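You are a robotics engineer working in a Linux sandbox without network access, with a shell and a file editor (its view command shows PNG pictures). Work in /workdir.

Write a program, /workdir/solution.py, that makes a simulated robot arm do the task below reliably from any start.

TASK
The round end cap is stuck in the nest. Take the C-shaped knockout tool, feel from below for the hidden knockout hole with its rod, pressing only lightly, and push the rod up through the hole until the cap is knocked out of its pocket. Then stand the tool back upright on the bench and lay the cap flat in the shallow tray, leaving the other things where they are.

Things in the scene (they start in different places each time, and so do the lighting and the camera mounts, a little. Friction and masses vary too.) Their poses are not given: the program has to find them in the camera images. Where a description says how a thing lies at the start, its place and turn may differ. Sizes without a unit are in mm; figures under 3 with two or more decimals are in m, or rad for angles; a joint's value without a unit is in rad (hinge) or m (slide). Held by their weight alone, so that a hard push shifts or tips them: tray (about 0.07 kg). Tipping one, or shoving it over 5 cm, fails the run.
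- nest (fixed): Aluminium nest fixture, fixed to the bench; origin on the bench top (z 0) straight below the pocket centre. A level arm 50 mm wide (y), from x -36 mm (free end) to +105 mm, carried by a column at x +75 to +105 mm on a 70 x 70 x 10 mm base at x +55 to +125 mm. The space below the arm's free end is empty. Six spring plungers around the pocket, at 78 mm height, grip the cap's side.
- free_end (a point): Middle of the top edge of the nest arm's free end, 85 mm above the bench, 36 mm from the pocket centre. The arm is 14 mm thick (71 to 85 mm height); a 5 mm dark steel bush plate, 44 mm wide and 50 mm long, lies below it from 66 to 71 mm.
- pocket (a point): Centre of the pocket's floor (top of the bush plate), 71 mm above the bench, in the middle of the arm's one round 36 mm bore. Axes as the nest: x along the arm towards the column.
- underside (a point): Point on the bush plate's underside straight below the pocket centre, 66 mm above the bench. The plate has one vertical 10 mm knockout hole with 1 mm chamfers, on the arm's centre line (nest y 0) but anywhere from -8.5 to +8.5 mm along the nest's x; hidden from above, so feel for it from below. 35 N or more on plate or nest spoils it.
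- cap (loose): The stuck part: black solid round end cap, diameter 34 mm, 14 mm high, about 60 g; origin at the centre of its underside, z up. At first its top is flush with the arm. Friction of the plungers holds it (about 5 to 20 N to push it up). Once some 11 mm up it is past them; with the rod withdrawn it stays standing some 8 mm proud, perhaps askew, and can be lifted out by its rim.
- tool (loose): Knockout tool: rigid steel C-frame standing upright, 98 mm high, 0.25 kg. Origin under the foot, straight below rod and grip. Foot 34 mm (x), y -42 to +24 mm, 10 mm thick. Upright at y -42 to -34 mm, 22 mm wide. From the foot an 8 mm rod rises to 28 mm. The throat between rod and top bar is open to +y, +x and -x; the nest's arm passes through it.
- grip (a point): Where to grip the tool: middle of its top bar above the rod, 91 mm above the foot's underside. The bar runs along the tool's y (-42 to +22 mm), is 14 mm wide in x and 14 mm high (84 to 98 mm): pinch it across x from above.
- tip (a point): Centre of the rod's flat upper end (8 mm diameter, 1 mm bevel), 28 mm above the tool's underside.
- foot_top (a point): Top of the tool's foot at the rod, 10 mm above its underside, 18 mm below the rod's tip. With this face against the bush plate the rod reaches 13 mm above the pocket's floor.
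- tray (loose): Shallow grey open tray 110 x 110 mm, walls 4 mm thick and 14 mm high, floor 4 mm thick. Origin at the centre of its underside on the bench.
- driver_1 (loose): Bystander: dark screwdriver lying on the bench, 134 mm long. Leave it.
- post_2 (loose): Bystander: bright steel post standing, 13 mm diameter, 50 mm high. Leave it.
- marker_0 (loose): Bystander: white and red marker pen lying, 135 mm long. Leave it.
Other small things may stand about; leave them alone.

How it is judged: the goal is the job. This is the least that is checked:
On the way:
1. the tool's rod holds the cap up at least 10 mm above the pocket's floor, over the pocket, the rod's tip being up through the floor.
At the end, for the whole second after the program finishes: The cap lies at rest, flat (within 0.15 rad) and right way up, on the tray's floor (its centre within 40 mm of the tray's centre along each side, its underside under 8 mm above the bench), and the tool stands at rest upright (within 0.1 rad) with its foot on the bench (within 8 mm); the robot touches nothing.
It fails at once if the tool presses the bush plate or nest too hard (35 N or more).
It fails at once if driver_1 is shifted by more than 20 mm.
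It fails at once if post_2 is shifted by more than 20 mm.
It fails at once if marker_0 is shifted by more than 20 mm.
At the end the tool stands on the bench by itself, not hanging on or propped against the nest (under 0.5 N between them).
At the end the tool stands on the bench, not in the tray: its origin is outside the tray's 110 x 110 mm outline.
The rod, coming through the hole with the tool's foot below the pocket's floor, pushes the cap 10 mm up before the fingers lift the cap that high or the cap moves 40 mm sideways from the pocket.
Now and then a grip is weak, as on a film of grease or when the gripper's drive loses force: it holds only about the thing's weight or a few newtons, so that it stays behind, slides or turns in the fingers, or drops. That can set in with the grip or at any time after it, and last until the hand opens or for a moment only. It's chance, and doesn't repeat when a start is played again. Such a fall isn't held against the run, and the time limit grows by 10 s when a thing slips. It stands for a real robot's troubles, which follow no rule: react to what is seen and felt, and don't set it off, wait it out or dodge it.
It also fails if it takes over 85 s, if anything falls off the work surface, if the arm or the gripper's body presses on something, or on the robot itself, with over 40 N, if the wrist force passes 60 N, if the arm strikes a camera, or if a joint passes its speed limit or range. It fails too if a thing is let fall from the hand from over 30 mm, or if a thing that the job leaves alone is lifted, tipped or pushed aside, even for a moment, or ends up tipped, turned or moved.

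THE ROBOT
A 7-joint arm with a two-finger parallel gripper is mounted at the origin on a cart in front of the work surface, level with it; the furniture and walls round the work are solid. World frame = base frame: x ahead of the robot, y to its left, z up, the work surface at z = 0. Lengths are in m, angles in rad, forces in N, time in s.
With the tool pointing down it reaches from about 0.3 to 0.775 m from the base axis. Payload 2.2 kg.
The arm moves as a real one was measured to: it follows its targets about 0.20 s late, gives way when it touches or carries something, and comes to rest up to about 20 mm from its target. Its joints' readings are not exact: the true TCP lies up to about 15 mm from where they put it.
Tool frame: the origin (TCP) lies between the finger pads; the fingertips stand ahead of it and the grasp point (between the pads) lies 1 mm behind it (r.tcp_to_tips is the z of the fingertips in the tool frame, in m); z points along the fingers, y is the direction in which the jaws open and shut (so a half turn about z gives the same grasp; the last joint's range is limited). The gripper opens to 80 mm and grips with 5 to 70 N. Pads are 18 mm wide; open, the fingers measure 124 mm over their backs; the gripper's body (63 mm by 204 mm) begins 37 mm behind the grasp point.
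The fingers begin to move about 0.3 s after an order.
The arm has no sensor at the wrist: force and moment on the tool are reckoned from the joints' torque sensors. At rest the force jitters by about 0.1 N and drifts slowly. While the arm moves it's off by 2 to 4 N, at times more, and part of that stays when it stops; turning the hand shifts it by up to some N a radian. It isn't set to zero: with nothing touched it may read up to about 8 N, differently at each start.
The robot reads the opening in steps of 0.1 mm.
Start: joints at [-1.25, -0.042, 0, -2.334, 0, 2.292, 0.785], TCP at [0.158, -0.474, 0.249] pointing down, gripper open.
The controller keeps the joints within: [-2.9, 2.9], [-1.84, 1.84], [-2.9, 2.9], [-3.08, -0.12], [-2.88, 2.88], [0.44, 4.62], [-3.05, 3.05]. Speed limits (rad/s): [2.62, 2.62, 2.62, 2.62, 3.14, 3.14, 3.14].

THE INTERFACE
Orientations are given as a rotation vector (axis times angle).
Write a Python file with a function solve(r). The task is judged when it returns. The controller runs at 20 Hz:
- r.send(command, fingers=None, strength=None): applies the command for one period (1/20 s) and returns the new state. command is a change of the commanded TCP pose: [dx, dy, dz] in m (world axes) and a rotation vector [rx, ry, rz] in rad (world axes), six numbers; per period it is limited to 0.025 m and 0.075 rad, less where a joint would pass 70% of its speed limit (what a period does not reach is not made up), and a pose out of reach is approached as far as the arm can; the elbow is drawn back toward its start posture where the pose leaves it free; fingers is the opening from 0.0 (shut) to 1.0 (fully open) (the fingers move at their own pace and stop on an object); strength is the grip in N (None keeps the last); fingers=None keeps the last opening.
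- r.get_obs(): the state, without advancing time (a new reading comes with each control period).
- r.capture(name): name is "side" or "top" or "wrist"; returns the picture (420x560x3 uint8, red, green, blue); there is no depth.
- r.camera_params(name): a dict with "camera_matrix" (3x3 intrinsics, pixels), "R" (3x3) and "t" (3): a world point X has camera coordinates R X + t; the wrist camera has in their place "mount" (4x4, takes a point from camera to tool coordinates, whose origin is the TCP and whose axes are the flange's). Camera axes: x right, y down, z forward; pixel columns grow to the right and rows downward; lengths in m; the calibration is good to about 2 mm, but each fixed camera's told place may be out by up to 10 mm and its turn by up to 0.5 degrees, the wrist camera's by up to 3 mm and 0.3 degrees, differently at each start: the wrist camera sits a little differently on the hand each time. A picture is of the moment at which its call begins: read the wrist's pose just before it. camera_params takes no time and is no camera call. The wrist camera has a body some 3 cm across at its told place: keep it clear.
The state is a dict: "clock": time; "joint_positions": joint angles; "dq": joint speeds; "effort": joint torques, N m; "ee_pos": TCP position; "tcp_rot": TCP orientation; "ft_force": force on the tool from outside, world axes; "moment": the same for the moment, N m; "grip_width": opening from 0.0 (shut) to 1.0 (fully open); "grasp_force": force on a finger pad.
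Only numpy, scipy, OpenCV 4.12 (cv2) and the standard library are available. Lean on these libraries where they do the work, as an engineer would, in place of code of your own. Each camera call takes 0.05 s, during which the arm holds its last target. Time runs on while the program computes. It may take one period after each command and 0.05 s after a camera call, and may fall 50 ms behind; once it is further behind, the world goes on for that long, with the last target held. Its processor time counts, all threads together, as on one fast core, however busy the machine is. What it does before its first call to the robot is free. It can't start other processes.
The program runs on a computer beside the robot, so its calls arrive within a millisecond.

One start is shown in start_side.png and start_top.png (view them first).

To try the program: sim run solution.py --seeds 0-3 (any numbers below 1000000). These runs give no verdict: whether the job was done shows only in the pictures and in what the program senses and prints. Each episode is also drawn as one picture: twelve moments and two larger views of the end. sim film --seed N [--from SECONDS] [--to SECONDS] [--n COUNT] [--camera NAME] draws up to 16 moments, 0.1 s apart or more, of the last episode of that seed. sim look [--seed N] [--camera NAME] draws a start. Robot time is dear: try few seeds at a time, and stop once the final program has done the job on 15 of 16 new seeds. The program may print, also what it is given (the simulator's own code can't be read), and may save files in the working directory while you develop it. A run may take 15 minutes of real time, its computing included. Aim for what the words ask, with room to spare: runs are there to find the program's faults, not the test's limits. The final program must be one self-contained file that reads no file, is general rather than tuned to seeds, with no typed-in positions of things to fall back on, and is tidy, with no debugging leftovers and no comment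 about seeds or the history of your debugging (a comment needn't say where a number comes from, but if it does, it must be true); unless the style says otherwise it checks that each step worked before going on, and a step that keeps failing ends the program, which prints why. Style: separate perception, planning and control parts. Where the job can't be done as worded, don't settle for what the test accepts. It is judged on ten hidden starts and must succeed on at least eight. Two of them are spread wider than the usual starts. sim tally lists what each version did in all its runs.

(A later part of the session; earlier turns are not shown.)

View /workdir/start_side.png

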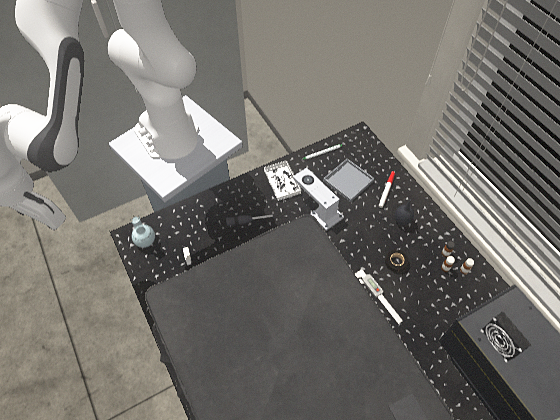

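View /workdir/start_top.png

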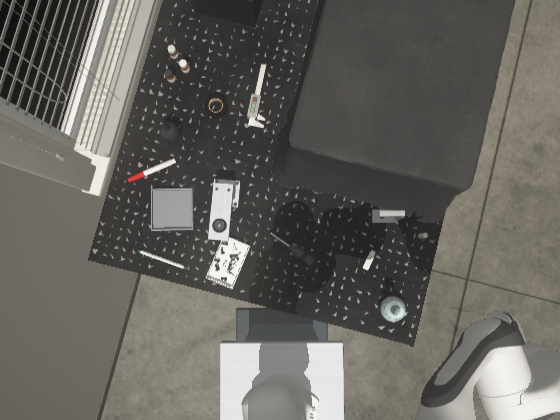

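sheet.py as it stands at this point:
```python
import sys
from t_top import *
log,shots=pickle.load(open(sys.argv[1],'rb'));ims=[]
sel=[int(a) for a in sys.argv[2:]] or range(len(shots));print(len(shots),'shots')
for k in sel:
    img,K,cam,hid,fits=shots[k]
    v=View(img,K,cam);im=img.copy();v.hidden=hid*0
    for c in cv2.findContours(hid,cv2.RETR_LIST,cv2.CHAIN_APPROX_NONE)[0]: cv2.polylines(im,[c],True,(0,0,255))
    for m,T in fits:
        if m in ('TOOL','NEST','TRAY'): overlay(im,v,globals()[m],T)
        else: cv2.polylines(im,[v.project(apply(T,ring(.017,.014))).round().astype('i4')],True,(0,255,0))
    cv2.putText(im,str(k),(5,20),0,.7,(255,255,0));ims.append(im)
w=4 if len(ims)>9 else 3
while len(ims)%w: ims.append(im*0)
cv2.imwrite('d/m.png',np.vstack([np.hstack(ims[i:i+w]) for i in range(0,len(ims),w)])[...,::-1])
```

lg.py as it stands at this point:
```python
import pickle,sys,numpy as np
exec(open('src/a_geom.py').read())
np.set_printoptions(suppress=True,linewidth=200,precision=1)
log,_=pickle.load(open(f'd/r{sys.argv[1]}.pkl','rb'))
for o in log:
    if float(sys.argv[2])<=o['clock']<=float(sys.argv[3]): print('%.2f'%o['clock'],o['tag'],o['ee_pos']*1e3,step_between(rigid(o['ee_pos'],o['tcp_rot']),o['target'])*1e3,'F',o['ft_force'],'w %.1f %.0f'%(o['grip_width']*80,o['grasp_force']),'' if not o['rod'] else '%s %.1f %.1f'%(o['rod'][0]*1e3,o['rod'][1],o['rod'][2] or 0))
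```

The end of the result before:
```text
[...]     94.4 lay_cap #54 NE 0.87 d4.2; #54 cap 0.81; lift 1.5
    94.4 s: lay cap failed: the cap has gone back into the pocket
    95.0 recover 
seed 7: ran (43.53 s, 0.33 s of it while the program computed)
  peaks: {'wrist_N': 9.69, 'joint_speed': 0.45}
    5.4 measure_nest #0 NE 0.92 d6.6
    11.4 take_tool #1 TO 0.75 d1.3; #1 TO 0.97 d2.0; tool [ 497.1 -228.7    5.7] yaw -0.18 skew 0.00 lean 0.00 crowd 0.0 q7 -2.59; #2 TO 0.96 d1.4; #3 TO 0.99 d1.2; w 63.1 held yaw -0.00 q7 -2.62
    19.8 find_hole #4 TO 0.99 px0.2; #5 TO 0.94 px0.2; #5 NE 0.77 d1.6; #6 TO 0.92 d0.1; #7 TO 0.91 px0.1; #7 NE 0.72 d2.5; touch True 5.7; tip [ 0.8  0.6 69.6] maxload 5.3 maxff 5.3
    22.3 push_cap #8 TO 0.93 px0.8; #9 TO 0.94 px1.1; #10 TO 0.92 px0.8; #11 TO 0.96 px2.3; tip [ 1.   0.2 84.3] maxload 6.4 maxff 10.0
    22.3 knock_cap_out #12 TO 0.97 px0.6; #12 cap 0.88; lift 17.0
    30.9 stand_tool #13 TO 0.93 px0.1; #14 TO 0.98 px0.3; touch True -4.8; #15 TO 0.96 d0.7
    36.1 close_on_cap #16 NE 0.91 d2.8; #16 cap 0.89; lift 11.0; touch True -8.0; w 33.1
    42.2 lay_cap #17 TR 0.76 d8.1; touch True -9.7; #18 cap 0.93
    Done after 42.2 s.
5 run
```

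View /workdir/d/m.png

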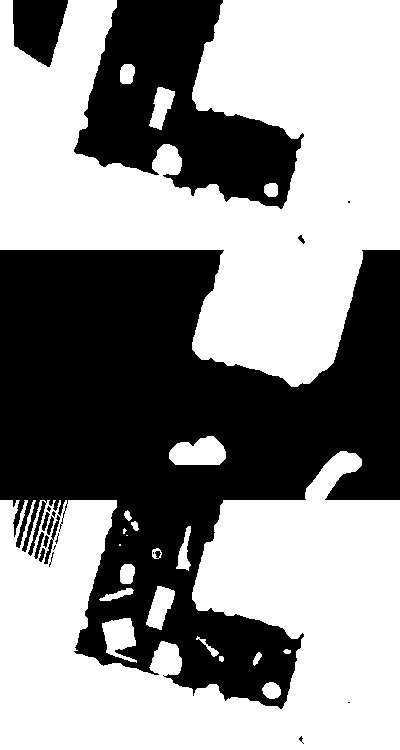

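```bash
cd /workdir; python3 sheet.py d/r3.pkl 7 10 11 12 13 16 17 18 19; cp d/m.png d/m3.png;  python3 sheet.py d/r5.pkl 2 3 5 7 8 17; cp d/m.png d/m5.png; python3 sheet.py d/r6.pkl 0 5 7 13 21 22 23 52 54;  cp d/m.png d/m6.png; python3 lg.py 3 17 18.5 | sed 's/\[[^]]*\] \[[^]]*\] F//'
```

View /workdir/d/m3.png

View /workdir/d/m5.png

View /workdir/d/m6.png

```text
25 shots
38 shots
17.05 push_cap  [-0.6 -2.6 -9.1] w 63.1 70 [-1.8 -0.3 73.1] 4.9 9.1
17.10 push_cap  [-0.5 -2.9 -9.1] w 63.1 70 [-1.9 -0.2 73.5] 6.4 9.2
17.15 push_cap  [-0.8 -2.9 -7.9] w 63.1 70 [-1.7 -0.3 74. ] 6.4 9.2
17.20 push_cap  [-1.2 -2.6 -7.3] w 63.1 70 [-1.6 -0.3 74.5] 5.2 9.3
17.25 push_cap  [-0.  -2.1 -9. ] w 63.1 70 [-1.4 -0.2 74.8] 4.7 7.4
17.30 push_cap  [ 0.1 -2.1 -7.8] w 63.1 70 [-1.7 -0.2 75.1] 6.4 7.4
17.35 push_cap  [-0.2 -2.5 -6.1] w 63.1 70 [-1.8 -0.3 75.5] 5.1 7.4
17.40 push_cap  [-1.3 -1.6 -5.7] w 63.1 70 [-1.6 -0.3 75.7] 3.4 8.4
17.45 push_cap  [-0.5 -1.7 -8.2] w 63.1 70 [-1.6 -0.4 75.8] 3.0 9.3
17.50 push_cap  [-0.8 -2.4 -8.2] w 63.1 70 [-1.6 -0.4 75.9] 5.5 8.3
17.55 push_cap  [-1.1 -2.5 -5.9] w 63.1 70 [-1.6 -0.4 76.2] 5.5 7.4
17.60 push_cap  [-0.  -2.5 -6.2] w 63.1 70 [-1.5 -0.4 76.3] 3.3 7.4
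17.65 push_cap  [ 0.9 -2.4 -8.7] w 63.1 70 [-1.6 -0.4 76.4] 3.6 7.4
17.75 push_cap  [-0.  -2.  -5.2] w 63.1 70 [-1.8 -0.4 76.6] 6.1 8.4
17.80 push_cap  [-0.5 -2.2 -4.7] w 63.1 70 [-1.7 -0.4 76.8] 2.5 9.3
17.85 push_cap  [-0.4 -2.  -7.1] w 63.1 70 [-1.6 -0.4 76.8] 2.0 8.3
17.90 push_cap  [ 0.3 -2.3 -8.7] w 63.1 70 [-1.5 -0.3 77. ] 4.5 7.4
17.95 push_cap  [ 0.2 -2.  -6.3] w 63.1 70 [-1.7 -0.4 77.3] 6.1 7.4
18.00 push_cap  [-1.2 -2.1 -2.6] w 63.1 70 [-1.7 -0.4 77.7] 3.6 7.4
18.05 push_cap  [-2.9 -3.6 -3.3] w 63.1 70 [-1.2 -0.4 78.6] -0.1 7.4
18.10 push_cap  [-1.5 -2.6 -3.5] w 63.1 70 [-0.8 -0.3 79.5] 0.7 7.4
18.15 push_cap  [-0.3 -3.5 -2.4] w 63.1 70 [-1.3 -0.3 80.4] 0.8 7.4
18.25 push_cap  [-2.2 -5.2 -2.6] w 63.1 70 [-1.4 -0.4 81.9] -0.3 7.4
18.30 push_cap  [-1.3 -4.6 -2.8] w 63.1 70 [-0.5 -0.3 84. ] -0.1 7.4
18.35 push_cap  [ 0.9 -3.7 -7.9] w 63.1 70 [-0.6 -0.3 84. ] 0.1 7.4
18.45 stand_tool  [ 1.5 -4.3 -8.2] w 63.1 70 
18.50 stand_tool  [ 1.5 -4.4 -5.2] w 63.1 70 
Traceback (most recent call last):
  File "/workdir/sheet.py", line 3, in <module>
    log,shots=pickle.load(open(sys.argv[1],'rb'));ims=[]
                          ~~~~^^^^^^^^^^^^^^^^^^
FileNotFoundError: [Errno 2] No such file or directory: 'd/r6.pkl'
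```

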